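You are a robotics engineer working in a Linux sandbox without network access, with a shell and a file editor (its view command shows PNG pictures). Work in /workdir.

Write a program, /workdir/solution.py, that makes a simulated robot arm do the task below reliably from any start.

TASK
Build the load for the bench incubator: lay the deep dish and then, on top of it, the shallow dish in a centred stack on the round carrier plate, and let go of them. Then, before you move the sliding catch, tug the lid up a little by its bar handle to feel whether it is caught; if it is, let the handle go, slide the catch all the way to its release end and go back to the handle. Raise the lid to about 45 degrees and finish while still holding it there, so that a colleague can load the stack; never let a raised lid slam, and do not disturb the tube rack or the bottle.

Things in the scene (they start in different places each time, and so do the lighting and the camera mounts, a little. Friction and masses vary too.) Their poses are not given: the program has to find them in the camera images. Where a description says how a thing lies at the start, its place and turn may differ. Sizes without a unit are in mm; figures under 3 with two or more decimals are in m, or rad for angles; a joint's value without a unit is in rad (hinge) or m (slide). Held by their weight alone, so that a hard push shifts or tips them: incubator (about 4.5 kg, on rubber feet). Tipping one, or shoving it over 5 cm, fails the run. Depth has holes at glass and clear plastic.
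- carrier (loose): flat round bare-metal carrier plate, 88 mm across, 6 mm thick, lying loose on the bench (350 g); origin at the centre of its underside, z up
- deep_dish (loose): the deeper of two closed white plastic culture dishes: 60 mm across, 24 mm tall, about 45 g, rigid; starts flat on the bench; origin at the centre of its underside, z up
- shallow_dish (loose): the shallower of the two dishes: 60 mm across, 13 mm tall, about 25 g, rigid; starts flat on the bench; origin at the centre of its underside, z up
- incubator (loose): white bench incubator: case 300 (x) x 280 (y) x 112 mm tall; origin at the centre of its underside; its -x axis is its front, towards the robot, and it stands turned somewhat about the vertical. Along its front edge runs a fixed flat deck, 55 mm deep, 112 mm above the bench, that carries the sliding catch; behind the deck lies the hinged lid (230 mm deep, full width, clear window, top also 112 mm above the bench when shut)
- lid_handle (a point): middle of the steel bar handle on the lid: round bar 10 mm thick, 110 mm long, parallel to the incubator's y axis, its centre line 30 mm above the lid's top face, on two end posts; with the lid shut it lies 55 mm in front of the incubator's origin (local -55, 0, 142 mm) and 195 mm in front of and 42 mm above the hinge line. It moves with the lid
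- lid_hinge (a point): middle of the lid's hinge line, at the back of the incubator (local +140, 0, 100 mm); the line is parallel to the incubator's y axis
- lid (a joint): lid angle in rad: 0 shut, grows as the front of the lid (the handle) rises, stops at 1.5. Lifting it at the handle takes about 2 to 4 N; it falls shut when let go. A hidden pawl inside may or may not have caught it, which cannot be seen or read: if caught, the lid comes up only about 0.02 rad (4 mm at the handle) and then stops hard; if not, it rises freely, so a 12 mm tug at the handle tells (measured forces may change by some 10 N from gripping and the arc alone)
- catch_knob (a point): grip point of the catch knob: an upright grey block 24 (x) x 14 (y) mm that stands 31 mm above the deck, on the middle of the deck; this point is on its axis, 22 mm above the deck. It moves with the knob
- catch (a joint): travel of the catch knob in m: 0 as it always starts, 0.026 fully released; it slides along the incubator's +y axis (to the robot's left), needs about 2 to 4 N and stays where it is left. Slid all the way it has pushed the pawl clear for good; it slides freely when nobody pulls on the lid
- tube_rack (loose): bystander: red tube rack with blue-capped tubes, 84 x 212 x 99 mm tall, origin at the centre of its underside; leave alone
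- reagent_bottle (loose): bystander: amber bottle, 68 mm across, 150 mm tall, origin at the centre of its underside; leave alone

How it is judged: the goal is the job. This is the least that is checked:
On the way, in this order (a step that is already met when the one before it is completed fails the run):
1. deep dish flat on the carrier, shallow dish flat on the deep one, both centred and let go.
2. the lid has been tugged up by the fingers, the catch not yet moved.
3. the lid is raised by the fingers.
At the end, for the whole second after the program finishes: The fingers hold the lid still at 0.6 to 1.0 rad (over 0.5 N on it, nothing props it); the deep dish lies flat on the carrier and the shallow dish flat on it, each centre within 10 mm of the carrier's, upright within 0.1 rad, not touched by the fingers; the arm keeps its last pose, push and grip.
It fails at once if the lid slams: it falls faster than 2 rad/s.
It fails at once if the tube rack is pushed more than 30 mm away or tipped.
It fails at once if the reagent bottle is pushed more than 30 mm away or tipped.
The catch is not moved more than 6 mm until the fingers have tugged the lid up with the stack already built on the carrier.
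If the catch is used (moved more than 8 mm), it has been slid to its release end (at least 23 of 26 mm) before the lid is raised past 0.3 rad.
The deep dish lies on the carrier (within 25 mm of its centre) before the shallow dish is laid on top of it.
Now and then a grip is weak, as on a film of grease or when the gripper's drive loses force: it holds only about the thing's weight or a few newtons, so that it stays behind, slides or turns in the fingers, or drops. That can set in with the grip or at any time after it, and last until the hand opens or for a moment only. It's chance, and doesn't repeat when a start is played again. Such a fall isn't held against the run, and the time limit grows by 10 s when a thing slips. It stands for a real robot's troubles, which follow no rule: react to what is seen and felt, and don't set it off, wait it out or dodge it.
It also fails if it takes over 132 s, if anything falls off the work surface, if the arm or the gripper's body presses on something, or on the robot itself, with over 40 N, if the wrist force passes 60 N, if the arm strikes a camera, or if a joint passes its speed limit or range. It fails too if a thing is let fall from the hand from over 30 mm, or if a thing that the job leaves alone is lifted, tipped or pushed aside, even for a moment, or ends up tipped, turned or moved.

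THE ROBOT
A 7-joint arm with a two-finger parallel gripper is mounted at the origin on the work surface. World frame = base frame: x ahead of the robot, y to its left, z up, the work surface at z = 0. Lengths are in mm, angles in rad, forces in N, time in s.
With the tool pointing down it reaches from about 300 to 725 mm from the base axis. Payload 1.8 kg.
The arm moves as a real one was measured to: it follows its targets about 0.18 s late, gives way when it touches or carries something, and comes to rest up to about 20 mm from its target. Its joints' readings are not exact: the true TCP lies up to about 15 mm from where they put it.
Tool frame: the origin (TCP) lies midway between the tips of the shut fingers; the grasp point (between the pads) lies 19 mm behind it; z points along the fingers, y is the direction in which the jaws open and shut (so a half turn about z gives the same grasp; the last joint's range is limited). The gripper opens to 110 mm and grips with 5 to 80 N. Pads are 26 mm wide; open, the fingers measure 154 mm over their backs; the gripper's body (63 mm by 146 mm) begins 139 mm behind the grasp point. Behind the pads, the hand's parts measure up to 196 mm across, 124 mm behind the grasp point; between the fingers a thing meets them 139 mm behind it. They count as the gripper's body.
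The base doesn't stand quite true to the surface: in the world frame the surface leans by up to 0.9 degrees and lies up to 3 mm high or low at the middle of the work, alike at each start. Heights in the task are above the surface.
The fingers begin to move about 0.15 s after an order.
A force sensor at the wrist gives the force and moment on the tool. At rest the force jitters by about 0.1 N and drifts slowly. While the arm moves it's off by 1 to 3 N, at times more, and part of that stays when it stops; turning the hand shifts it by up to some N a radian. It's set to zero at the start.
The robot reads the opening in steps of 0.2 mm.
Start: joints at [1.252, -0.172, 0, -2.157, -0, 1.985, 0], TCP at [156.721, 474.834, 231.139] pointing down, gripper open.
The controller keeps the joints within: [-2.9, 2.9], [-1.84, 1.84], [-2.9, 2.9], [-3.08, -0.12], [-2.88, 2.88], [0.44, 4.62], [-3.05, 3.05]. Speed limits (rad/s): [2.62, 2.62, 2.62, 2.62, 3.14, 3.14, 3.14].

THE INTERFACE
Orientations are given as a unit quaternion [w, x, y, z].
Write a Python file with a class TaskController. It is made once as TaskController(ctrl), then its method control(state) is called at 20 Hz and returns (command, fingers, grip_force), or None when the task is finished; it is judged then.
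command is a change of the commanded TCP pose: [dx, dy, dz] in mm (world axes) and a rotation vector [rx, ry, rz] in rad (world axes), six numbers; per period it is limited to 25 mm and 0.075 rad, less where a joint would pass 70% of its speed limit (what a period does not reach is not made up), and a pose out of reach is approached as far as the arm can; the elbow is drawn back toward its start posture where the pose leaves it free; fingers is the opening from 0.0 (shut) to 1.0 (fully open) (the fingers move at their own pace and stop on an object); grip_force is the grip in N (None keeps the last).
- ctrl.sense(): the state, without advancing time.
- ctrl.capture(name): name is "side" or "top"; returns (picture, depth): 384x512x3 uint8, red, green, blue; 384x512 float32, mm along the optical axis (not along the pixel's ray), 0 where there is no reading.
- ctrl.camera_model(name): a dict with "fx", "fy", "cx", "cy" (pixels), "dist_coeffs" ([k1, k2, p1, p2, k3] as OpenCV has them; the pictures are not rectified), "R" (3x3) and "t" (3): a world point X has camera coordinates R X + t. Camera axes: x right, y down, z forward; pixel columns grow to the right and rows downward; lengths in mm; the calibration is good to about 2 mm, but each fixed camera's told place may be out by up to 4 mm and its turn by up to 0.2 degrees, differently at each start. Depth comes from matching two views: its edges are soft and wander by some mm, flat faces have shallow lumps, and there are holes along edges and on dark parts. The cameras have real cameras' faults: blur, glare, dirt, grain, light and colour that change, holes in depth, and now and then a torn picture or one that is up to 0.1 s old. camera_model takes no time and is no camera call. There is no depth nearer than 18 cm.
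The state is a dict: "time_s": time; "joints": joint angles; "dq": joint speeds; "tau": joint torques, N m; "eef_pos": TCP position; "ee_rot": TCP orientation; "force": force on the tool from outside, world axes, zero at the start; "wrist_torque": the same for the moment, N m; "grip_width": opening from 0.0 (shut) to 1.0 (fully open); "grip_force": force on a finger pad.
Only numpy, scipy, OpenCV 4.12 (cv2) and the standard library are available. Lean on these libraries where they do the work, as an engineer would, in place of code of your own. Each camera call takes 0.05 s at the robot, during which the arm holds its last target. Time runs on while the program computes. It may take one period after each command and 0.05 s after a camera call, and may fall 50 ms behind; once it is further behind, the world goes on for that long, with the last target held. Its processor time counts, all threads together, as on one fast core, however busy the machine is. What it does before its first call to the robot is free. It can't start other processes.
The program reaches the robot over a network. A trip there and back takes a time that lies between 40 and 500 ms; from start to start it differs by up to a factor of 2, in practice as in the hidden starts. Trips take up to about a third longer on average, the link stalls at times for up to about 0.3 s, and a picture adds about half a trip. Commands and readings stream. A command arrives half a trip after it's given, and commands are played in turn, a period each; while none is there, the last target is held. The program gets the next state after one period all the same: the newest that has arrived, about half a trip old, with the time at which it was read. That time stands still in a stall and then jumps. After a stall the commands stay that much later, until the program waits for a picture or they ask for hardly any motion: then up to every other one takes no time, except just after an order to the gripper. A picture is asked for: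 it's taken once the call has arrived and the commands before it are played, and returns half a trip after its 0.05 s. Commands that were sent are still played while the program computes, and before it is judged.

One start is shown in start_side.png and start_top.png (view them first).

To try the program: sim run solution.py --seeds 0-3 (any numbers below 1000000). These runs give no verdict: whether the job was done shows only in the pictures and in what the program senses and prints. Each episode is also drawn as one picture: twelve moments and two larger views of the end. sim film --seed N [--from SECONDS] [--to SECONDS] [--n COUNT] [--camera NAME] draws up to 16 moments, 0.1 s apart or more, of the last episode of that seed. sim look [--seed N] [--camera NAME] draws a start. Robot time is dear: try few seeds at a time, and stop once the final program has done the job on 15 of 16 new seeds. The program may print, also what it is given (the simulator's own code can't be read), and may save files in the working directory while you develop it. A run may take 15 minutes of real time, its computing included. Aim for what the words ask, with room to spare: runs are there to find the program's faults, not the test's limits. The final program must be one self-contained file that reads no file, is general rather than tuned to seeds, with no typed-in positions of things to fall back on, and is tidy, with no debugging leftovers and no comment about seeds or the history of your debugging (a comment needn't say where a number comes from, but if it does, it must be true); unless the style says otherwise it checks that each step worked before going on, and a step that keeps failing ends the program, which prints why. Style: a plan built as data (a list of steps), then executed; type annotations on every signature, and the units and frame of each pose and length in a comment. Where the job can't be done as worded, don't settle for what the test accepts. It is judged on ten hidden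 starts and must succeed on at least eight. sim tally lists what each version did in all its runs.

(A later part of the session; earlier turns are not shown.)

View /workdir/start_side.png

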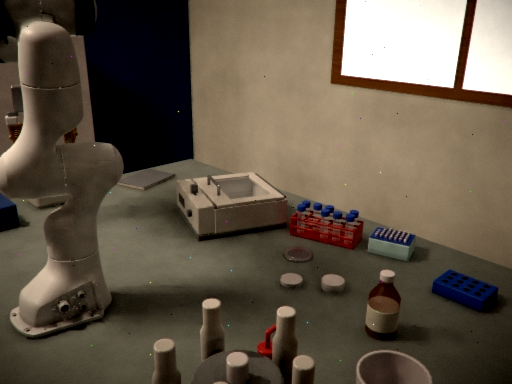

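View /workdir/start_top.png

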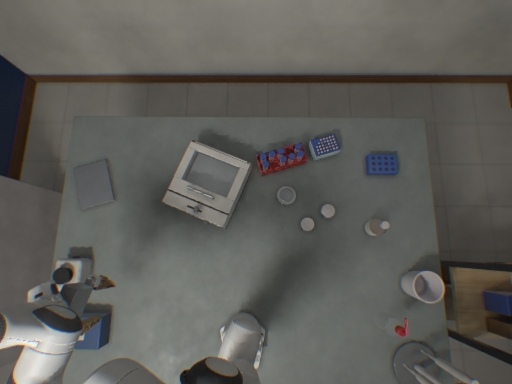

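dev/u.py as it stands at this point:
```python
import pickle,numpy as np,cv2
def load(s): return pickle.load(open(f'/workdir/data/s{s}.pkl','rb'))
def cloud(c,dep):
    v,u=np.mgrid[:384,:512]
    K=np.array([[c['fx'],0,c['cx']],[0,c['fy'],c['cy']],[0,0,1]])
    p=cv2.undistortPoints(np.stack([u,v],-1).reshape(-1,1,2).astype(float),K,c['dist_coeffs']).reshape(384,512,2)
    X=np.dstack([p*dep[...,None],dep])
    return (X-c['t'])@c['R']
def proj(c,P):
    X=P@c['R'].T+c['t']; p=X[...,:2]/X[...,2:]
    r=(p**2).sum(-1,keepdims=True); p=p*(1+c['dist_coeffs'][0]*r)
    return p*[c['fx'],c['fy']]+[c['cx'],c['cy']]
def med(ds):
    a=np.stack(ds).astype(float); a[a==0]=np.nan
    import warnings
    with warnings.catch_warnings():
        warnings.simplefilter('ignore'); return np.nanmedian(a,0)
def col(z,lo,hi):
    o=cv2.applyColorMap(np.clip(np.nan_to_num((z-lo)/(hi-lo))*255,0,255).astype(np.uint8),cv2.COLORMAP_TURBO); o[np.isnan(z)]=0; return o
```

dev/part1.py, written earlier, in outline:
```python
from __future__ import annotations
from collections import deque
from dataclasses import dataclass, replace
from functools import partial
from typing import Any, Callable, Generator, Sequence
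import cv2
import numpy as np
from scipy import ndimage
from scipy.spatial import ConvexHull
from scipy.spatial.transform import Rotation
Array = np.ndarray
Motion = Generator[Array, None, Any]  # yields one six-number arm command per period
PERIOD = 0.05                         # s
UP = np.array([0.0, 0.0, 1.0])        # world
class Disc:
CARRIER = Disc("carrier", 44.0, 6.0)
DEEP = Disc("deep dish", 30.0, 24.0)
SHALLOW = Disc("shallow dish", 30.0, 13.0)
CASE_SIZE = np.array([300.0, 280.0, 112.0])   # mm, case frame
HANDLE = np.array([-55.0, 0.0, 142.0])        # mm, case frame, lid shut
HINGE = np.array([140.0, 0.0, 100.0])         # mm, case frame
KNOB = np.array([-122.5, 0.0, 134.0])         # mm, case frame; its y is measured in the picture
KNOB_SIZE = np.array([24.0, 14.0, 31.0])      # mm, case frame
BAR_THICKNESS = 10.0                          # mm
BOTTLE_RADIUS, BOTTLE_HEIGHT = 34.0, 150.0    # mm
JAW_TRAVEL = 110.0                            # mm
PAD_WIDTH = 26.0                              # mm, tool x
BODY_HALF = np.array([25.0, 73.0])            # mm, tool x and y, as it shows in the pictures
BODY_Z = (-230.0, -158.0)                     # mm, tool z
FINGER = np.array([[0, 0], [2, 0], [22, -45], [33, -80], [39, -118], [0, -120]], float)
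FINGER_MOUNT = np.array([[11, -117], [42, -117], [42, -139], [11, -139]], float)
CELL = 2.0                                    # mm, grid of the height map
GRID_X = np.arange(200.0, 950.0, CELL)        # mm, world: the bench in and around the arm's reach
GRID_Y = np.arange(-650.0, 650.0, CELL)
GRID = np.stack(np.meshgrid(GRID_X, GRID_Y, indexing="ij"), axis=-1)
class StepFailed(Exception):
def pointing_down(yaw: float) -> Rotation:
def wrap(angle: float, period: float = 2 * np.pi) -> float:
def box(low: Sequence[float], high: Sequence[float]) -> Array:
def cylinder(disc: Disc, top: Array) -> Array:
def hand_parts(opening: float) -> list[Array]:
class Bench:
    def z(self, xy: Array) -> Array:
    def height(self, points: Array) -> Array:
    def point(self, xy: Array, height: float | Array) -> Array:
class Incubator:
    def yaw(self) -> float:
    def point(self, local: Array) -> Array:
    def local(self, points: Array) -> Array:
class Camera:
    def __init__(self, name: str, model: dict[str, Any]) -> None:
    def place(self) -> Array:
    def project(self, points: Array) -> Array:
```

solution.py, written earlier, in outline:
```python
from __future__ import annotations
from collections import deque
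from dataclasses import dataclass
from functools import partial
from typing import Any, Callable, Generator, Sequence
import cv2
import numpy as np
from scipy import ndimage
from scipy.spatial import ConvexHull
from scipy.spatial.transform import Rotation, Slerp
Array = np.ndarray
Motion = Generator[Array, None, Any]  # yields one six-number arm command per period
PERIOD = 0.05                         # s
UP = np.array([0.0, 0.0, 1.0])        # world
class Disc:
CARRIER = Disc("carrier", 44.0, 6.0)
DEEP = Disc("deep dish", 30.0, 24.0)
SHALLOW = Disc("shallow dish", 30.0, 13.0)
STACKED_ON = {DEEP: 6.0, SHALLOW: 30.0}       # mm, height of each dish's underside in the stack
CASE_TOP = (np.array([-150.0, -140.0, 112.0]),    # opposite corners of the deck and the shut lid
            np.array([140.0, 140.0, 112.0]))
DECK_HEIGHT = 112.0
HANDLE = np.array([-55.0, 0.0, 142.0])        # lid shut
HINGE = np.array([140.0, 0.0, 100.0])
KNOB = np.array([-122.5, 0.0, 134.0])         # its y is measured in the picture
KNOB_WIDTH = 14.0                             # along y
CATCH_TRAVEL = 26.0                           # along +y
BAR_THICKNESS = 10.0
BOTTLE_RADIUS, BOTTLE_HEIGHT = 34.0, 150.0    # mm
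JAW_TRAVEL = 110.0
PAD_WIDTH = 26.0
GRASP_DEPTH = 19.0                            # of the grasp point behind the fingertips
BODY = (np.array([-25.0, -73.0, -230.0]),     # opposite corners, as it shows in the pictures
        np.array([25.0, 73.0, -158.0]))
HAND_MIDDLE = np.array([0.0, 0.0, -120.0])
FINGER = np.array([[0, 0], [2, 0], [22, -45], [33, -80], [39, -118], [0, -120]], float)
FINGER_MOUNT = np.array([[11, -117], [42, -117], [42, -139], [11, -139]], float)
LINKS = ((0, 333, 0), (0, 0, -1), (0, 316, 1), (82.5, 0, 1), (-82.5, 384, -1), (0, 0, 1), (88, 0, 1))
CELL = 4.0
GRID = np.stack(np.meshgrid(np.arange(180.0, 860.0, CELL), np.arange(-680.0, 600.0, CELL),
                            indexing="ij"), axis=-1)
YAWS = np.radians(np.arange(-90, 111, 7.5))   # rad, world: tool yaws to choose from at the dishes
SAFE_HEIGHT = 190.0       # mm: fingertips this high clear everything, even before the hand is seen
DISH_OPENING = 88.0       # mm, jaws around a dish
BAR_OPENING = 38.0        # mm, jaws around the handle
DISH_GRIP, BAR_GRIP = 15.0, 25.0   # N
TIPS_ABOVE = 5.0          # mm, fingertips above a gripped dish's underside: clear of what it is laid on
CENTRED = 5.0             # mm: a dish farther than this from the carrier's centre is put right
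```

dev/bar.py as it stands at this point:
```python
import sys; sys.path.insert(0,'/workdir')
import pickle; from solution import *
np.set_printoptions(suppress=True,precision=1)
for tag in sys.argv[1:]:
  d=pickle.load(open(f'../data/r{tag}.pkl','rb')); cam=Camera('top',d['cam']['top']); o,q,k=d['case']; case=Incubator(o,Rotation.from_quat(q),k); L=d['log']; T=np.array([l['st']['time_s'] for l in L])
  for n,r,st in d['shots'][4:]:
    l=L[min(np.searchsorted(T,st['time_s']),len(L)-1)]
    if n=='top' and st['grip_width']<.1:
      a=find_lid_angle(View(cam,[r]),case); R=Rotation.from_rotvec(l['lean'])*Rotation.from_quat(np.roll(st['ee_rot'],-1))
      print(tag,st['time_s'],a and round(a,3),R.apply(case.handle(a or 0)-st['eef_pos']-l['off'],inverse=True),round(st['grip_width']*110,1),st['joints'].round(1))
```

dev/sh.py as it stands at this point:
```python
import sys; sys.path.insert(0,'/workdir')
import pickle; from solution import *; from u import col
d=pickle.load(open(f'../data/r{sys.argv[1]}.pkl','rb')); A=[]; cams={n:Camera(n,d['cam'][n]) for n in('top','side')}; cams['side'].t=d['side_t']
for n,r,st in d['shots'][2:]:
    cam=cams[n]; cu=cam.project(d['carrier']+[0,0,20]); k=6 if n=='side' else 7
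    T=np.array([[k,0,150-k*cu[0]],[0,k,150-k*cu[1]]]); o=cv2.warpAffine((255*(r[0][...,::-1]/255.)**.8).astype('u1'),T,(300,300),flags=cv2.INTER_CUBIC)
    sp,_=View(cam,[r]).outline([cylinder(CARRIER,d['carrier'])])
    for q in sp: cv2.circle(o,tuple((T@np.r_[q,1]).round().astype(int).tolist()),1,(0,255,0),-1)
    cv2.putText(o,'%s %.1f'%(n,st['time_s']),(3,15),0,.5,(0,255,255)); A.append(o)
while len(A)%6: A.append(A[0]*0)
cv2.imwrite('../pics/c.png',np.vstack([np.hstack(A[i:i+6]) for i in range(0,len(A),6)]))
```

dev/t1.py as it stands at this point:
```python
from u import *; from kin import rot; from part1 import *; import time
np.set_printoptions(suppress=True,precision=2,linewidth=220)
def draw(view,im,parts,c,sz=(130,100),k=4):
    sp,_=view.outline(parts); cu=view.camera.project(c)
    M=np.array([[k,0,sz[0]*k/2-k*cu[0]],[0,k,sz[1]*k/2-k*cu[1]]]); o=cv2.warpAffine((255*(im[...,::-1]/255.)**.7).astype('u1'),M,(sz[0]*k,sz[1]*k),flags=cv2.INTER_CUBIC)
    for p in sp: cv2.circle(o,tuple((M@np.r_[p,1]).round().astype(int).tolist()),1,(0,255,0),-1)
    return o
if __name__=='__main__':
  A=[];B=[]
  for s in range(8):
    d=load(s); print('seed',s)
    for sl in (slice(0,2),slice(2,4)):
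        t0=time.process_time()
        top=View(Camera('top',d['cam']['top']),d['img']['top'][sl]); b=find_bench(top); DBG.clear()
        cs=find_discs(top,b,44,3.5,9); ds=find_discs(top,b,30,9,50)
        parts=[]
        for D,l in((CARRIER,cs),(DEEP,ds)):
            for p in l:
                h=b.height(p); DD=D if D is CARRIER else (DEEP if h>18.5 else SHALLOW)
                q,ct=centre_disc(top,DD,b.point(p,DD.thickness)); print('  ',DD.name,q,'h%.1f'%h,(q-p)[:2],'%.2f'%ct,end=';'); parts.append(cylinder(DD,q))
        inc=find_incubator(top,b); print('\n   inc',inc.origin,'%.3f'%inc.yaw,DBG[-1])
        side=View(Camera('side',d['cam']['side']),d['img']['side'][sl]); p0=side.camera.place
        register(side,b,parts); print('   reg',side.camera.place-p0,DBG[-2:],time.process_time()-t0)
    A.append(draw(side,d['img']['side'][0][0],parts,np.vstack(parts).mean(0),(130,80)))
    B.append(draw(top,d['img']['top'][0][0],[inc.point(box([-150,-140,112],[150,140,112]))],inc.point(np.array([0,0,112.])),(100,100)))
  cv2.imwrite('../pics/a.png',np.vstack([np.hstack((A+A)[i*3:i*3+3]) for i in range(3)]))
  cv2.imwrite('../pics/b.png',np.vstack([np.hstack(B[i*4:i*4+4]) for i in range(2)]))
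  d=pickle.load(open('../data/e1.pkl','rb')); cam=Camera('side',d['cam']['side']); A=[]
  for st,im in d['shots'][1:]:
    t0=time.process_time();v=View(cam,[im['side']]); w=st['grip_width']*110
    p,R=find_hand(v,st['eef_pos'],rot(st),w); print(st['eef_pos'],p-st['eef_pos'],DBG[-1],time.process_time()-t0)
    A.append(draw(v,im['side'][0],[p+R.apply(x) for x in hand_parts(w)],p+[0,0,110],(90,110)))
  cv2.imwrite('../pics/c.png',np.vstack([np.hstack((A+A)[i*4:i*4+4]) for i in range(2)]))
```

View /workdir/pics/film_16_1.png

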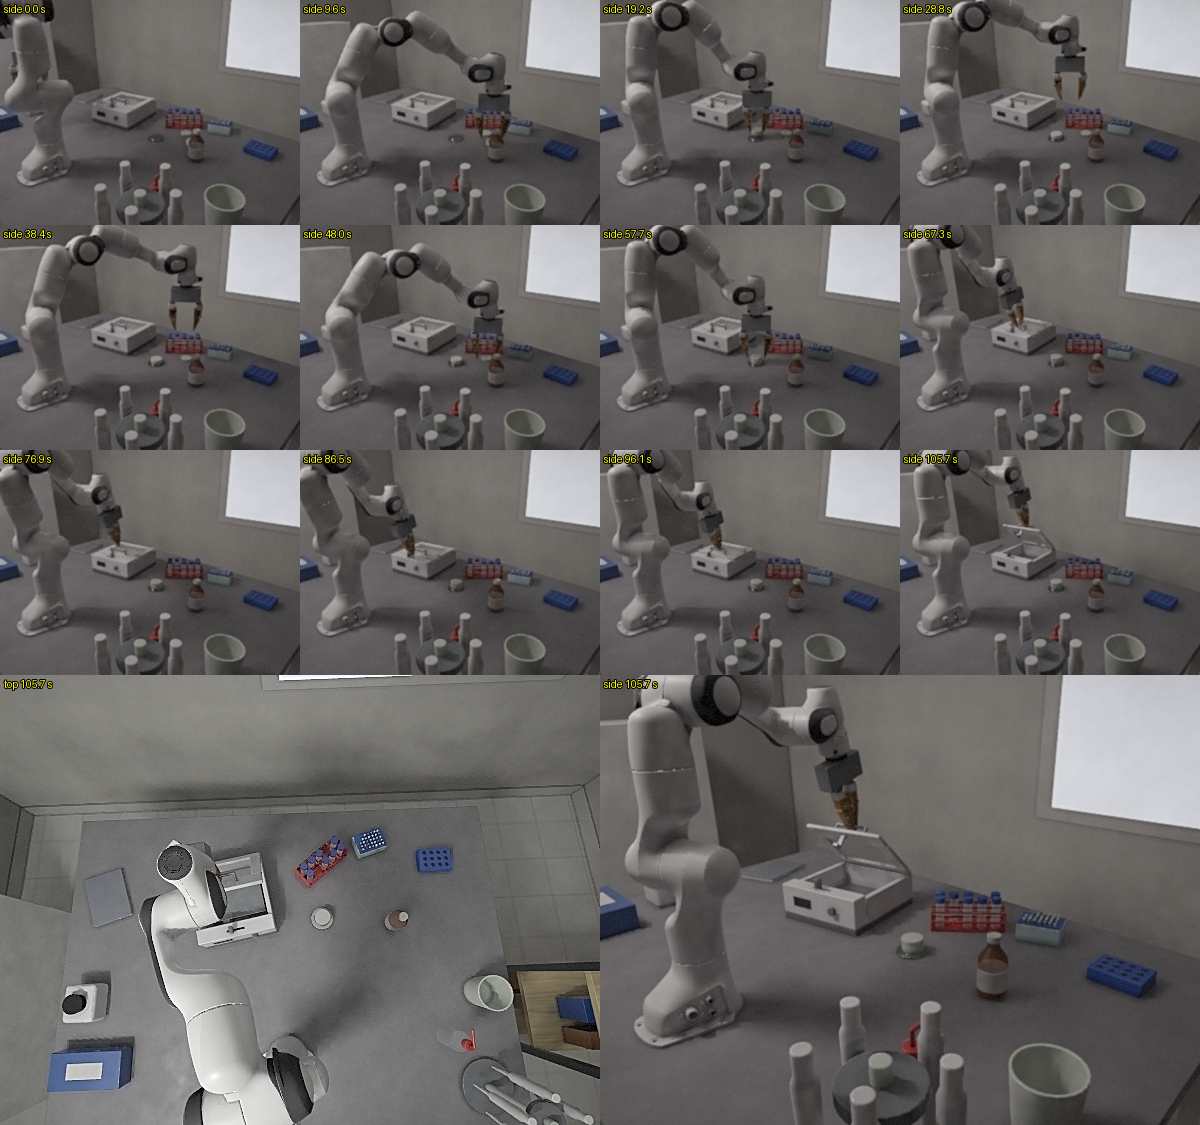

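```bash
cd /workdir/dev; cat > hf.py <<'E'
import sys; sys.path.insert(0,'/workdir')
import pickle; from solution import *
np.set_printoptions(suppress=True,precision=1)
A=[]
for tag in sys.argv[1:]:
  d=pickle.load(open(f'../data/r{tag}.pkl','rb')); cam=Camera('side',d['cam']['side']); cam.t=d['side_t']; L=d['log']; T=np.array([l['st']['time_s'] for l in L])
  for n,r,st in d['shots'][4:]:
    if n!='side': continue
    l=L[min(np.searchsorted(T,st['time_s'])+2,len(L)-1)]; R=Rotation.from_rotvec(l['lean'])*Rotation.from_quat(np.roll(st['ee_rot'],-1)); p=st['eef_pos']+l['off']; w=st['grip_width']*110
    v=View(cam,[r]); parts=[p+R.apply(x) for x in hand_parts(w)]; mid=p+R.apply(HAND_MIDDLE); px,roll,ct=v.match(parts,mid,6,.05); sh=find_hand(v,p,R,w,6)
    print(tag,'%.1f'%st['time_s'],p,'off',l['off'],'px',px,'roll %.3f ct %.2f'%(roll,ct),sh and sh[0], 'ex %.1f'%v.depth_excess(parts[0]))
    ro=Rotation.from_rotvec(roll*unit(mid-cam.place)); sp,_=v.outline([cam.shifted(mid,px)+ro.apply(x-mid) for x in parts]); cu=cam.project(mid);k=3.5
    M=np.array([[k,0,150-k*cu[0]],[0,k,190-k*cu[1]]]); o=cv2.warpAffine((255*(r[0][...,::-1]/255.)**.7).astype('u1'),M,(300,380),flags=cv2.INTER_CUBIC)
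    for q in sp: cv2.circle(o,tuple((M@np.r_[q,1]).round().astype(int).tolist()),1,(0,255,0),-1)
    cv2.putText(o,'%s %.1f'%(tag,st['time_s']),(3,15),0,.5,(0,255,255)); A.append(o)
while len(A)%6: A.append(A[0]*0)
cv2.imwrite('../pics/c.png',np.vstack([np.hstack(A[i:i+6]) for i in range(0,len(A),6)]))
E
python3 hf.py 16065 3297 57805
```

View /workdir/pics/c.png

```text
16065 6.8 [ 379.  -183.4  196. ] off [ 3.7 11.3  0. ] px [-0.1 -0.2] roll 0.003 ct 2.42 [0.7 1.1 0.2] ex 1.3
16065 9.0 [ 373.  -196.    36.2] off [ 1.8  9.4 -4.4] px [ 0.1 -1.2] roll -0.001 ct 2.20 [0.6 0.4 3. ] ex 0.6
16065 17.7 [ 624.4 -128.7   30.3] off [-0.2  9.7 -3.6] px [-0.3 -1.2] roll 0.002 ct 1.80 [1.5 2.6 2.7] ex 2.9
16065 29.5 [ 667.8 -264.2   32.2] off [ 2.5 12.5 -3.3] px [ 0.  -0.3] roll -0.002 ct 2.34 [1.  0.8 0.4] ex 1.3
16065 36.8 [ 630.3 -126.8   57.5] off [ 0.8 11.8 -2.2] px [-0.1 -0.5] roll 0.003 ct 1.92 [0.5 0.8 1.1] ex 0.8
16065 46.7 [416.8 240.1 171.3] off [-2.5  4.6 -2. ] px [0.1 0.1] roll 0.003 ct 2.22 [ 0.2  0.1 -0.2] ex 0.1
3297 6.8 [ 398.3 -282.3  189.2] off [-1.8  9.1 -3.8] px [ 0.1 -0.1] roll 0.000 ct 1.75 [0.3 0.  0.2] ex 0.2
3297 8.9 [ 398.2 -290.8   31.4] off [-3.7  8.7 -6.4] px [0.  0.8] roll -0.003 ct 1.83 [-0.5 -0.5 -1.7] ex -0.6
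3297 17.1 [488.  -99.2  26.2] off [-8.3  7.1 -4.6] px [-0.1  0.8] roll 0.010 ct 1.92 [ 1.2  1.6 -3.3] ex 2.1
3297 29.0 [ 598.7 -226.3   30.2] off [-5.6 11.4 -5.5] px [-0.2 -0.2] roll 0.005 ct 1.90 [0.2 0.7 0.5] ex 0.6
3297 36.6 [ 485.6 -101.5   55.8] off [-7.7  8.2 -5.1] px [ 0.2 -0.5] roll 0.000 ct 1.84 [1.1 0.2 1. ] ex 0.9
3297 47.5 [521.  214.7 165.4] off [-8.5  5.9 -5.9] px [ 0.  -0.6] roll 0.010 ct 1.88 [-0.  -0.3  2. ] ex -1.0
57805 7.1 [ 574.3 -390.8  175.4] off [ 5.  12.7 -6. ] px [-0.1  0. ] roll 0.003 ct 2.60 [ 0.6  0.5 -0.2] ex 0.8
57805 9.1 [ 567.2 -404.3   29.3] off [ 4.7 12.3 -5.8] px [0.1 0.1] roll 0.000 ct 2.21 [-0.1 -0.4 -0.1] ex -0.2
57805 24.4 [ 572.4 -406.    28.9] off [ 4.5 12.7 -6.1] px [-0.1  0. ] roll 0.003 ct 2.24 [-0.3  0.   0.1] ex -0.3
57805 33.3 [441.6 -40.2  36.3] off [-1.3  7.9 -4.8] px [0.2 0.1] roll 0.004 ct 2.46 [-0.5 -1.2  0.3] ex -1.0
57805 45.7 [ 497.9 -304.9   28.7] off [ 2.1 10.7 -5.4] px [-0.1 -0.1] roll 0.004 ct 2.49 [-0.2  0.   0.2] ex -0.2
57805 54.3 [444.3 -39.7  52.9] off [-1.3  7.9 -4.9] px [0.1 0.1] roll 0.003 ct 2.61 [-0.2 -0.6 -0.2] ex -0.6
57805 64.5 [408.6 283.8 163.9] off [-3.1  4.5 -7.3] px [-0.1  0.3] roll 0.004 ct 2.19 [ 0.2  0.8 -1.2] ex 0.9
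```

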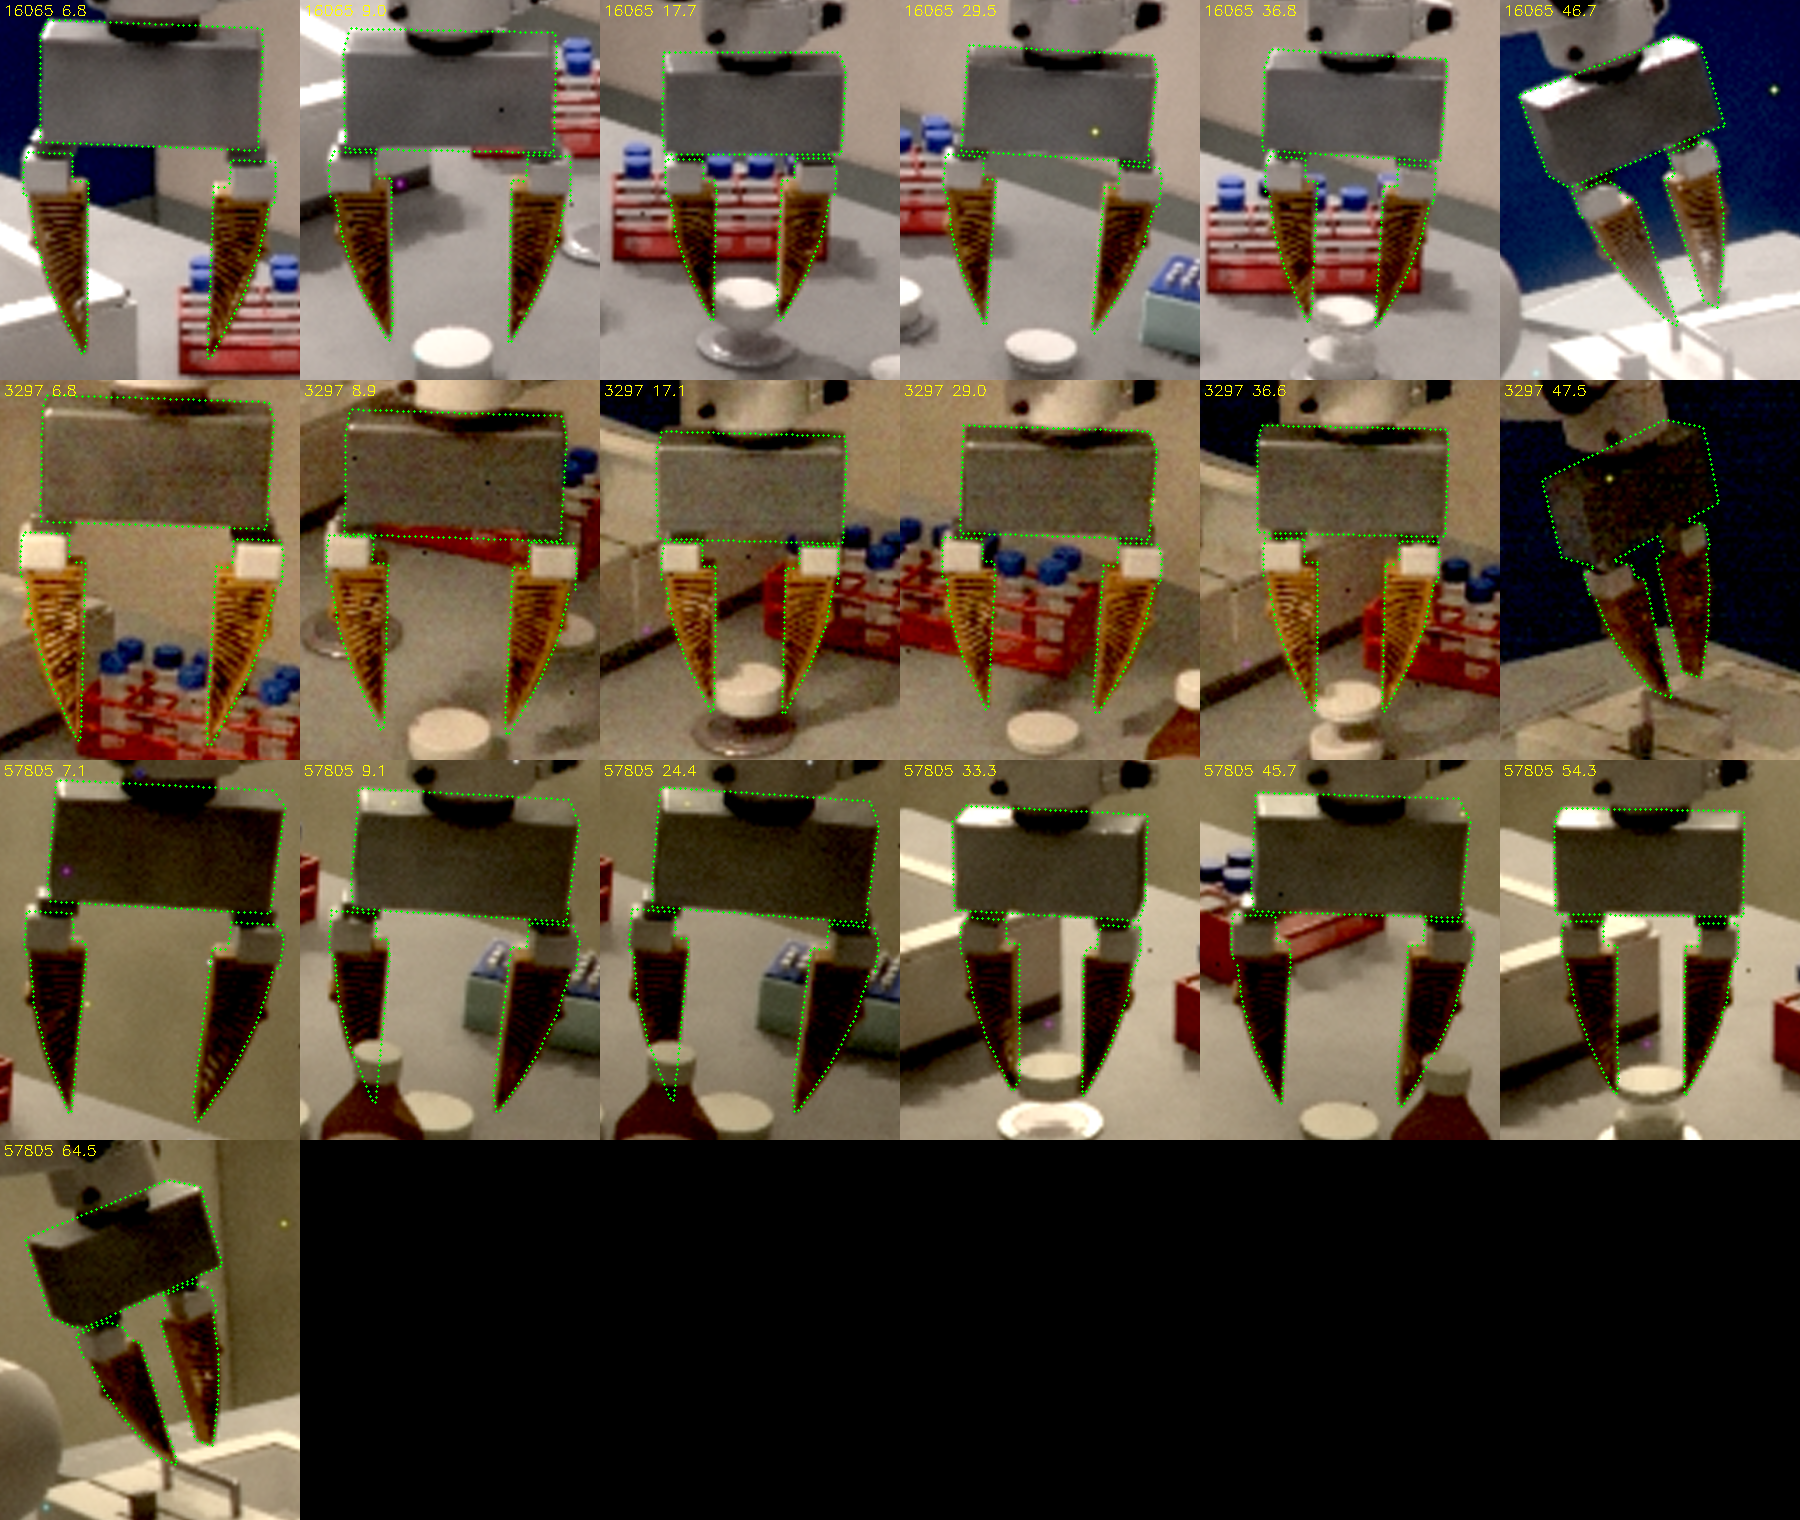

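```bash
cd /workdir/dev; cat > hv.py <<'E'
import sys; sys.path.insert(0,'/workdir')
import pickle, solution as S; from solution import *
np.set_printoptions(suppress=True,precision=1,linewidth=200)
D=[]
for tag in ['16065','3297','57805','38394','60458']:
  d=pickle.load(open(f'../data/r{tag}.pkl','rb')); cam=Camera('side',d['cam']['side']); cam.t=d['side_t']; L=d['log']; T=np.array([l['st']['time_s'] for l in L]); R_=[]
  for n,r,st in d['shots'][4:]:
    if n!='side': continue
    l=L[min(np.searchsorted(T,st['time_s'])+2,len(L)-1)]; R=Rotation.from_rotvec(l['lean'])*Rotation.from_quat(np.roll(st['ee_rot'],-1)); p=st['eef_pos']+l['off']
    R_.append((View(cam,[r]),p,R,st['grip_width']*110,st))
  D.append(R_)
def prism(o,hw,w): return [np.array([[x,s*(w/2+y),z] for x in(-hw,hw) for y,z in o]) for s in(-1,1)]
def run(name,f):
  res=[];out=[]
  for R_ in D:
    H=[];y=[]
    for v,p,R,w,st in R_:
      cam=v.camera; mid=p+R.apply(HAND_MIDDLE); px,roll,ct=v.match([p+R.apply(x) for x in f(w)],mid,6,.05)
      q=cam.shifted(mid,px)-mid+p-st['eef_pos']; s=unit(mid-cam.place); a=unit(np.cross(s,UP)); u=np.cross(a,s); y.append([q@a,q@u]); 
    y=np.array(y); out.append(y[:,1]); res+=list(y[:,1]-np.median(y[:,1]))
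  print(name,'rms %.2f'%np.sqrt(np.mean(np.square(res))),*out,sep=' ')
run('base',hand_parts)
sl=[[7,-139],[35,-139],[35,-158],[7,-158]]
run('slider',lambda w:hand_parts(w)+prism(sl,11,w))
fl=cylinder(Disc('',31,-14),np.array([0,0,-244.]))
run('slider+flange',lambda w:hand_parts(w)+prism(sl,11,w)+[fl])
for lo,hi in((-230,-156),(-228,-156),(-232,-158),(-228,-158),(-226,-154)):
  run(f'slider {lo} {hi}',lambda w:[box(np.array([-25,-73,lo]),np.array([25,73,hi]))]+hand_parts(w)[1:]+prism(sl,11,w))
E
python3 hv.py
```

```text
base rms 1.66 [ 3.8  2.4  2.5  1.2  2.1 -1.5] [-1.8 -6.2 -6.7 -3.3 -3.2 -3.8] [-2.7 -1.5 -1.6 -2.9 -1.7 -3.3 -7.6] [-4.6 -7.  -4.1 -5.7 -5.3 -4.4 -6.9 -7.2] [ 2.4  2.3 -0.5  0.9 -0.2 -1.7]
slider rms 1.52 [ 4.   1.9  2.5  1.   2.2 -0.8] [ 0.2 -2.5 -3.1 -3.2 -3.2 -4.6] [-2.6 -2.  -1.6 -2.8 -2.4 -2.9 -7.4] [-4.6 -6.4 -4.1 -5.4 -5.3 -4.4 -7.9 -7.3] [ 2.4  2.1 -0.1  0.6 -0.1 -1.3]
slider+flange rms 2.57 [ 4.1  3.5  3.   1.5  2.6 -0.1] [-10.1  -0.9  -2.7  -2.7 -14.3  -5. ] [-3.1 -1.5 -1.2 -2.8 -1.8 -2.9 -7. ] [-4.7 -5.1 -3.8 -4.7 -4.8 -3.8 -7.3 -7.3] [ 1.9  1.9  0.2  0.9  0.6 -1. ]
slider -230 -156 rms 1.96 [ 5.2 -1.2 -0.8 -0.2  3.  -0.6] [ 1.7 -2.4 -3.1 -3.8 -3.4 -4.2] [-0.8 -1.3 -0.6 -2.1 -3.1 -1.4 -6.9] [-3.6 -6.1 -3.9 -4.7 -4.6 -3.9 -6.7 -6.5] [ 2.9  2.   0.3 -0.3  1.  -0.6]
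slider -228 -156 rms 1.63 [5.7 3.8 3.3 2.8 4.  0.7] [ 1.7 -0.3 -1.2 -0.9 -0.4 -3.5] [-0.6 -0.4 -0.1 -1.1 -0.8 -0.8 -6.4] [-2.9 -4.8 -2.8 -3.7 -3.6 -2.6 -6.7 -6.4] [3.1 2.9 1.9 2.5 1.5 0.1]
slider -232 -158 rms 2.01 [ 3.5 -2.7 -2.4 -2.4  1.7 -2.5] [-0.1 -4.1 -5.3 -5.8 -5.  -5. ] [-3.  -2.6 -2.5 -3.7 -4.5 -3.5 -8.4] [-5.2 -8.9 -6.1 -6.8 -6.2 -5.  -7.5 -7.3] [ 1.9  1.6 -0.9 -2.  -0.7 -2.2]
slider -228 -158 rms 1.46 [4.9 2.8 3.  2.5 3.2 0.5] [ 0.5 -0.5 -1.6 -1.5 -0.4 -2.9] [-2.2 -1.5 -0.9 -1.6 -1.4 -2.1 -6.8] [-3.7 -4.2 -3.3 -4.3 -4.4 -2.7 -7.1 -7. ] [ 2.5  2.5  0.7  1.5  1.2 -0.5]
slider -226 -154 rms 2.64 [7.5 4.8 3.9 3.9 5.2 2.5] [ 2.9  1.5  0.3  0.8  1.  -4.9] [-9.5  1.1  1.7  0.9 -0.   1.1 -4.8] [-1.5 -3.4 -1.1 -1.9 -1.8 -0.8 -5.5 -5.1] [4.4 3.7 3.5 4.  3.1 1.2]
```

```bash
cd /workdir/dev; cat > t5.py <<'E'
import sys; sys.path.insert(0,'/workdir')
from u import load; from solution import *
np.set_printoptions(suppress=True,precision=1,linewidth=220)
for s in range(8):
    d=load(s); o=[]
    for n in('top','side'):
        I=np.array([i[0].astype(float).mean(2) for i in d['img'][n]]); I/=I.mean((1,2),keepdims=True); m=np.median(I,0)
        o.append(np.array([np.abs(cv2.blur(i-m,(3,3))).mean(1).max()*100 for i in I]))
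    top=View(Camera('top',d['cam']['top']),d['img']['top'][:2]); b=find_bench(top); pl=find_discs(top,b,44,3.5,9); c=b.point(pl[0][0],6); D=find_dishes(top,b,c); case=find_incubator(top,b)
    side=View(Camera('side',d['cam']['side']),d['img']['side'][:2]); parts=[cylinder(CARRIER,c)]+[cylinder(k,b.point(v,k.thickness)) for k,v in D.items()]; mid=np.vstack(parts).mean(0)
    P=top.points;h=b.height(P); cap=P[on_grid(P)&(abs(h-150)<8)]; cap=cap[np.abs(case.local(cap)[:,:2]).max(1)>165]; med=np.median(cap,0)
    cb=case.point(box(np.array([-150,-140,0]),np.array([145,140,112])))
    print(s,*o,'plates',[round(p[1],2) for p in pl],'discs',[round(p[1],2) for p in find_discs(top,b,30,9,50)],'reg',side.match(parts,mid,6)[::2],side.match([cb],mid,6)[::2],'cap',len(cap),(np.linalg.norm(cap-med,axis=1)<25).sum(),med)
E
python3 t5.py
```

```text
0 [0.1 0.1 0.2 0.2 0.1] [2.6 0.7 1.1 0.7 6.4] plates [2.06, 1.67, 1.39] discs [2.48, 2.43, 1.36, 1.27] reg (array([-0.5,  2.3]), 1.6679065000617868) (array([-0.5,  1.6]), 1.9724520665067986) cap 47 47 [ 518.6 -444.5  144.4]
1 [0.1 0.1 0.4 0.1] [4.7 2.5 6.3 3.7] plates [2.29, 1.3] discs [2.67, 2.54, 1.3, 1.24] reg (array([3.5, 1.1]), 1.7406660626737327) (array([2.2, 1.6]), 1.9010836117326053) cap 43 43 [ 467.7 -419.8  139.8]
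2 [3.3 3.7 3.7 3.5] [1.  2.4 1.3 1. ] plates [2.04, 1.98, 1.58, 1.4] discs [2.65, 2.46, 1.33, 1.2] reg (array([-1.2,  1.2]), 1.8045253312158924) (array([-0.9,  0.2]), 2.0411778708841215) cap 43 43 [ 372.7 -438.9  146.1]
3 [0.6 1.1 0.6 0.7] [1.  2.3 1.3 5.1] plates [2.02, 1.67, 1.6, 1.51] discs [2.39, 2.32, 1.39, 1.21] reg (array([-0.2,  1. ]), 1.9316220029234106) (array([0.5, 0.9]), 1.9508074244770908) cap 48 47 [ 404.3 -458.6  142.8]
4 [4.2 2.6 9.3 6.1] [6.4 6.9 7.1 5. ] plates [2.04, 1.62, 1.49, 1.49] discs [2.56, 2.24, 1.25, 1.25] reg (array([-0.1,  0.9]), 2.242964374438135) (array([-1.2,  0.5]), 1.7763188225119075) cap 45 41 [ 524.  -421.4  143.6]
5 [0.1 0.1 0.1 0.1] [0.8 0.7 0.9 0.6] plates [1.83, 1.74, 1.57, 1.49] discs [2.56, 2.5, 1.32, 1.25] reg (array([ 0.5, -0.5]), 2.138652441189578) (array([-0.2, -0.5]), 2.1406663565287967) cap 45 44 [ 411.1 -535.1  142.3]
6 [4.4 4.3 5.3 4.6] [22.6 19.2  6.1  6.4] plates [2.2, 1.9, 1.48] discs [2.41, 2.38, 1.3, 1.28] reg (array([ 0.1, -1.1]), 2.2049812490150984) (array([ 0.6, -0.8]), 2.201911837305939) cap 53 52 [ 343.9 -440.6  145.5]
7 [0.5 0.9 1.  0.5] [ 2.4 11.   3.8  2.3] plates [2.15, 1.67, 1.55, 1.45] discs [2.27, 2.27, 1.38, 1.23] reg (array([-1.4,  0.2]), 1.875311747732769) (array([-1.5, -0.1]), 1.9428250653621504) cap 44 43 [ 481.4 -511.8  143.1]
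```

```bash
cd /workdir/dev; cat > t6.py <<'E'
import sys; sys.path.insert(0,'/workdir')
from u import load; from solution import *
from t1 import draw
np.set_printoptions(suppress=True,precision=1,linewidth=220)
A=[]
for s in range(8):
  d=load(s)
  for sl in(slice(0,2),slice(2,4)):
    top=View(Camera('top',d['cam']['top']),d['img']['top'][sl]); b=find_bench(top); pl=find_discs(top,b,44,3.5,9); c=b.point(pl[0][0],6); D=find_dishes(top,b,c); case=find_incubator(top,b)
    if sl.start==0: print([(p.round().tolist(),round(float(b.height(p)),1),round(k,2)) for p,k in pl])
    T={CARRIER:c,**{k:b.point(v,k.thickness) for k,v in D.items()}}
    sil=[cylinder(k,v) for k,v in T.items()]; face=[cylinder(Disc('',k.radius,0),v) for k,v in T.items()]
    cb=case.point(box(np.array([-150,-140,0]),np.array([145,140,112]))); o=[]
    for parts in(sil,face,face[1:],sil[1:]):
        side=View(Camera('side',d['cam']['side']),d['img']['side'][sl]); p0=side.camera.place; mid=np.vstack(parts).mean(0); ct=side.match(parts,mid,6)[2]; register(side,b,parts)
        P=side.points; L=case.local(P.reshape(-1,3)); z=(L[:,2]>30)&(L[:,2]<90)
        fx=np.median(L[z&(abs(L[:,0]+150)<15)&(abs(L[:,1])<120),0])+150; fy=np.median(L[z&(abs(L[:,1]+140)<15)&(abs(L[:,0])<120),1])+140
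        o.append('r%5.1f (walls %5.1f %5.1f) c%.1f|'%((side.camera.place-p0)@[.72,.69,0],fx,fy,ct))
        if sl.start==0 and parts is face: A.append(draw(side,d['img']['side'][0][0],sil,mid,(110,60),5))
    print(s,*o)
cv2.imwrite('../pics/a.png',np.vstack([np.hstack((A+A)[i*3:i*3+3]) for i in range(3)]))
E
sed -i 's/from part1 import \*/from solution import */' t1.py; python3 t6.py
```

View /workdir/pics/a.png

```text
[([569.0, -154.0, 3.0], 5.7, 2.06), ([474.0, -230.0, 3.0], 6.3, 1.67), ([467.0, -223.0, 3.0], 6.5, 1.39)]
0 r  5.8 (walls   1.1   2.2) c1.7| r  4.4 (walls  -0.5   1.9) c2.5| r  3.4 (walls  -1.4   1.4) c3.7| r  2.3 (walls  -2.0   0.5) c1.9|
0 r  5.5 (walls   1.2   2.3) c1.7| r  3.8 (walls  -0.6   1.8) c2.5| r  3.5 (walls  -1.0   1.7) c3.7| r  2.3 (walls  -1.6   0.7) c1.9|
[([497.0, -146.0, -1.0], 4.9, 2.29), ([654.0, -233.0, -0.0], 7.4, 1.3)]
1 r  5.7 (walls   0.7   2.7) c1.7| r  5.4 (walls   1.0   1.6) c2.1| r  5.9 (walls   1.3   2.0) c1.9| r-15.4 (walls -14.0  -6.4) c1.7|
1 r  5.7 (walls   0.3   3.9) c1.7| r  5.1 (walls   0.4   2.6) c2.1| r  5.6 (walls   0.5   3.2) c1.9| r-15.7 (walls -14.3  -5.6) c1.7|
[([669.0, -255.0, 5.0], 5.5, 2.04), ([624.0, -131.0, 6.0], 5.7, 1.98), ([681.0, -282.0, 5.0], 5.9, 1.58), ([653.0, -264.0, 6.0], 6.9, 1.4)]
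2 r  6.6 (walls   3.5   5.8) c1.8| r  2.4 (walls   2.2   1.5) c2.2| r  1.2 (walls  -0.0   1.7) c3.5| r  0.8 (walls   0.5   0.9) c2.0|
2 r  2.8 (walls   0.9   2.2) c2.0| r  0.4 (walls  -0.9   0.6) c3.1| r  1.2 (walls  -0.4   1.2) c3.6| r  1.7 (walls  -0.1   1.6) c2.0|
[([441.0, -39.0, 3.0], 6.0, 2.02), ([504.0, -324.0, 1.0], 6.7, 1.67), ([482.0, -308.0, 2.0], 6.9, 1.6), ([514.0, -309.0, 2.0], 7.3, 1.51)]
3 r  3.2 (walls   3.0   2.7) c1.9| r  0.6 (walls   1.3   0.6) c3.4| r -0.0 (walls   0.7   0.3) c2.7| r  1.3 (walls   1.2   1.8) c1.7|
3 r  2.6 (walls   3.2   3.0) c1.9| r  0.4 (walls   1.7   1.4) c3.3| r -0.0 (walls   1.5   1.0) c2.7| r  1.3 (walls   2.0   2.4) c1.7|
[([481.0, -101.0, 5.0], 6.4, 2.04), ([600.0, -247.0, 1.0], 4.9, 1.62), ([597.0, -247.0, 2.0], 5.8, 1.49), ([616.0, -233.0, 2.0], 5.7, 1.49)]
4 r  2.6 (walls  -0.1   3.5) c2.2| r  2.2 (walls  -0.6   3.7) c2.8| r  1.8 (walls  -1.0   3.5) c3.1| r -2.9 (walls  -5.4   1.6) c2.2|
4 r  2.7 (walls  -0.1   3.9) c2.2| r  1.9 (walls  -1.0   3.9) c2.8| r  1.9 (walls  -1.1   3.9) c3.2| r -2.8 (walls  -5.4   1.9) c2.2|
[([544.0, -128.0, 3.0], 5.8, 1.83), ([594.0, -293.0, 1.0], 5.6, 1.74), ([583.0, -320.0, 1.0], 5.4, 1.57), ([576.0, -289.0, 2.0], 6.0, 1.49)]
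5 r  4.0 (walls  -2.0   2.0) c2.1| r  3.6 (walls  -2.1   1.4) c3.0| r  3.6 (walls  -2.5   1.9) c3.3| r  2.7 (walls  -3.5   1.7) c2.1|
5 r  4.1 (walls  -1.6   1.0) c2.1| r  3.6 (walls  -1.8   0.3) c3.0| r  3.6 (walls  -2.2   0.9) c3.3| r  3.1 (walls  -2.6   0.6) c2.0|
[([600.0, 6.0, 4.0], 6.6, 2.2), ([435.0, -242.0, 3.0], 6.2, 1.9), ([405.0, -230.0, 4.0], 7.2, 1.48)]
6 r -1.3 (walls   0.3  -0.0) c2.2| r -0.9 (walls   0.9  -0.1) c2.8| r -1.2 (walls   0.5  -0.1) c3.0| r -3.8 (walls  -1.8  -1.4) c2.3|
6 r  0.3 (walls   2.0   0.3) c2.2| r -0.3 (walls   1.4  -0.1) c2.8| r -1.3 (walls   0.6  -0.5) c2.9| r -3.8 (walls  -1.7  -1.8) c2.2|
[([471.0, -156.0, 3.0], 5.6, 2.15), ([442.0, -442.0, 2.0], 6.1, 1.67), ([447.0, -439.0, 3.0], 7.4, 1.55), ([430.0, -411.0, 2.0], 6.3, 1.45)]
7 r -2.0 (walls   0.1   3.8) c1.9| r -3.7 (walls  -1.3   2.8) c3.2| r -3.0 (walls  -1.0   3.5) c2.9| r -2.2 (walls  -0.4   4.0) c1.7|
7 r -1.4 (walls  -0.1   4.9) c1.8| r -3.2 (walls  -1.6   3.9) c3.0| r -2.1 (walls  -1.1   5.0) c2.7| r -1.6 (walls  -0.6   5.3) c1.7|
```

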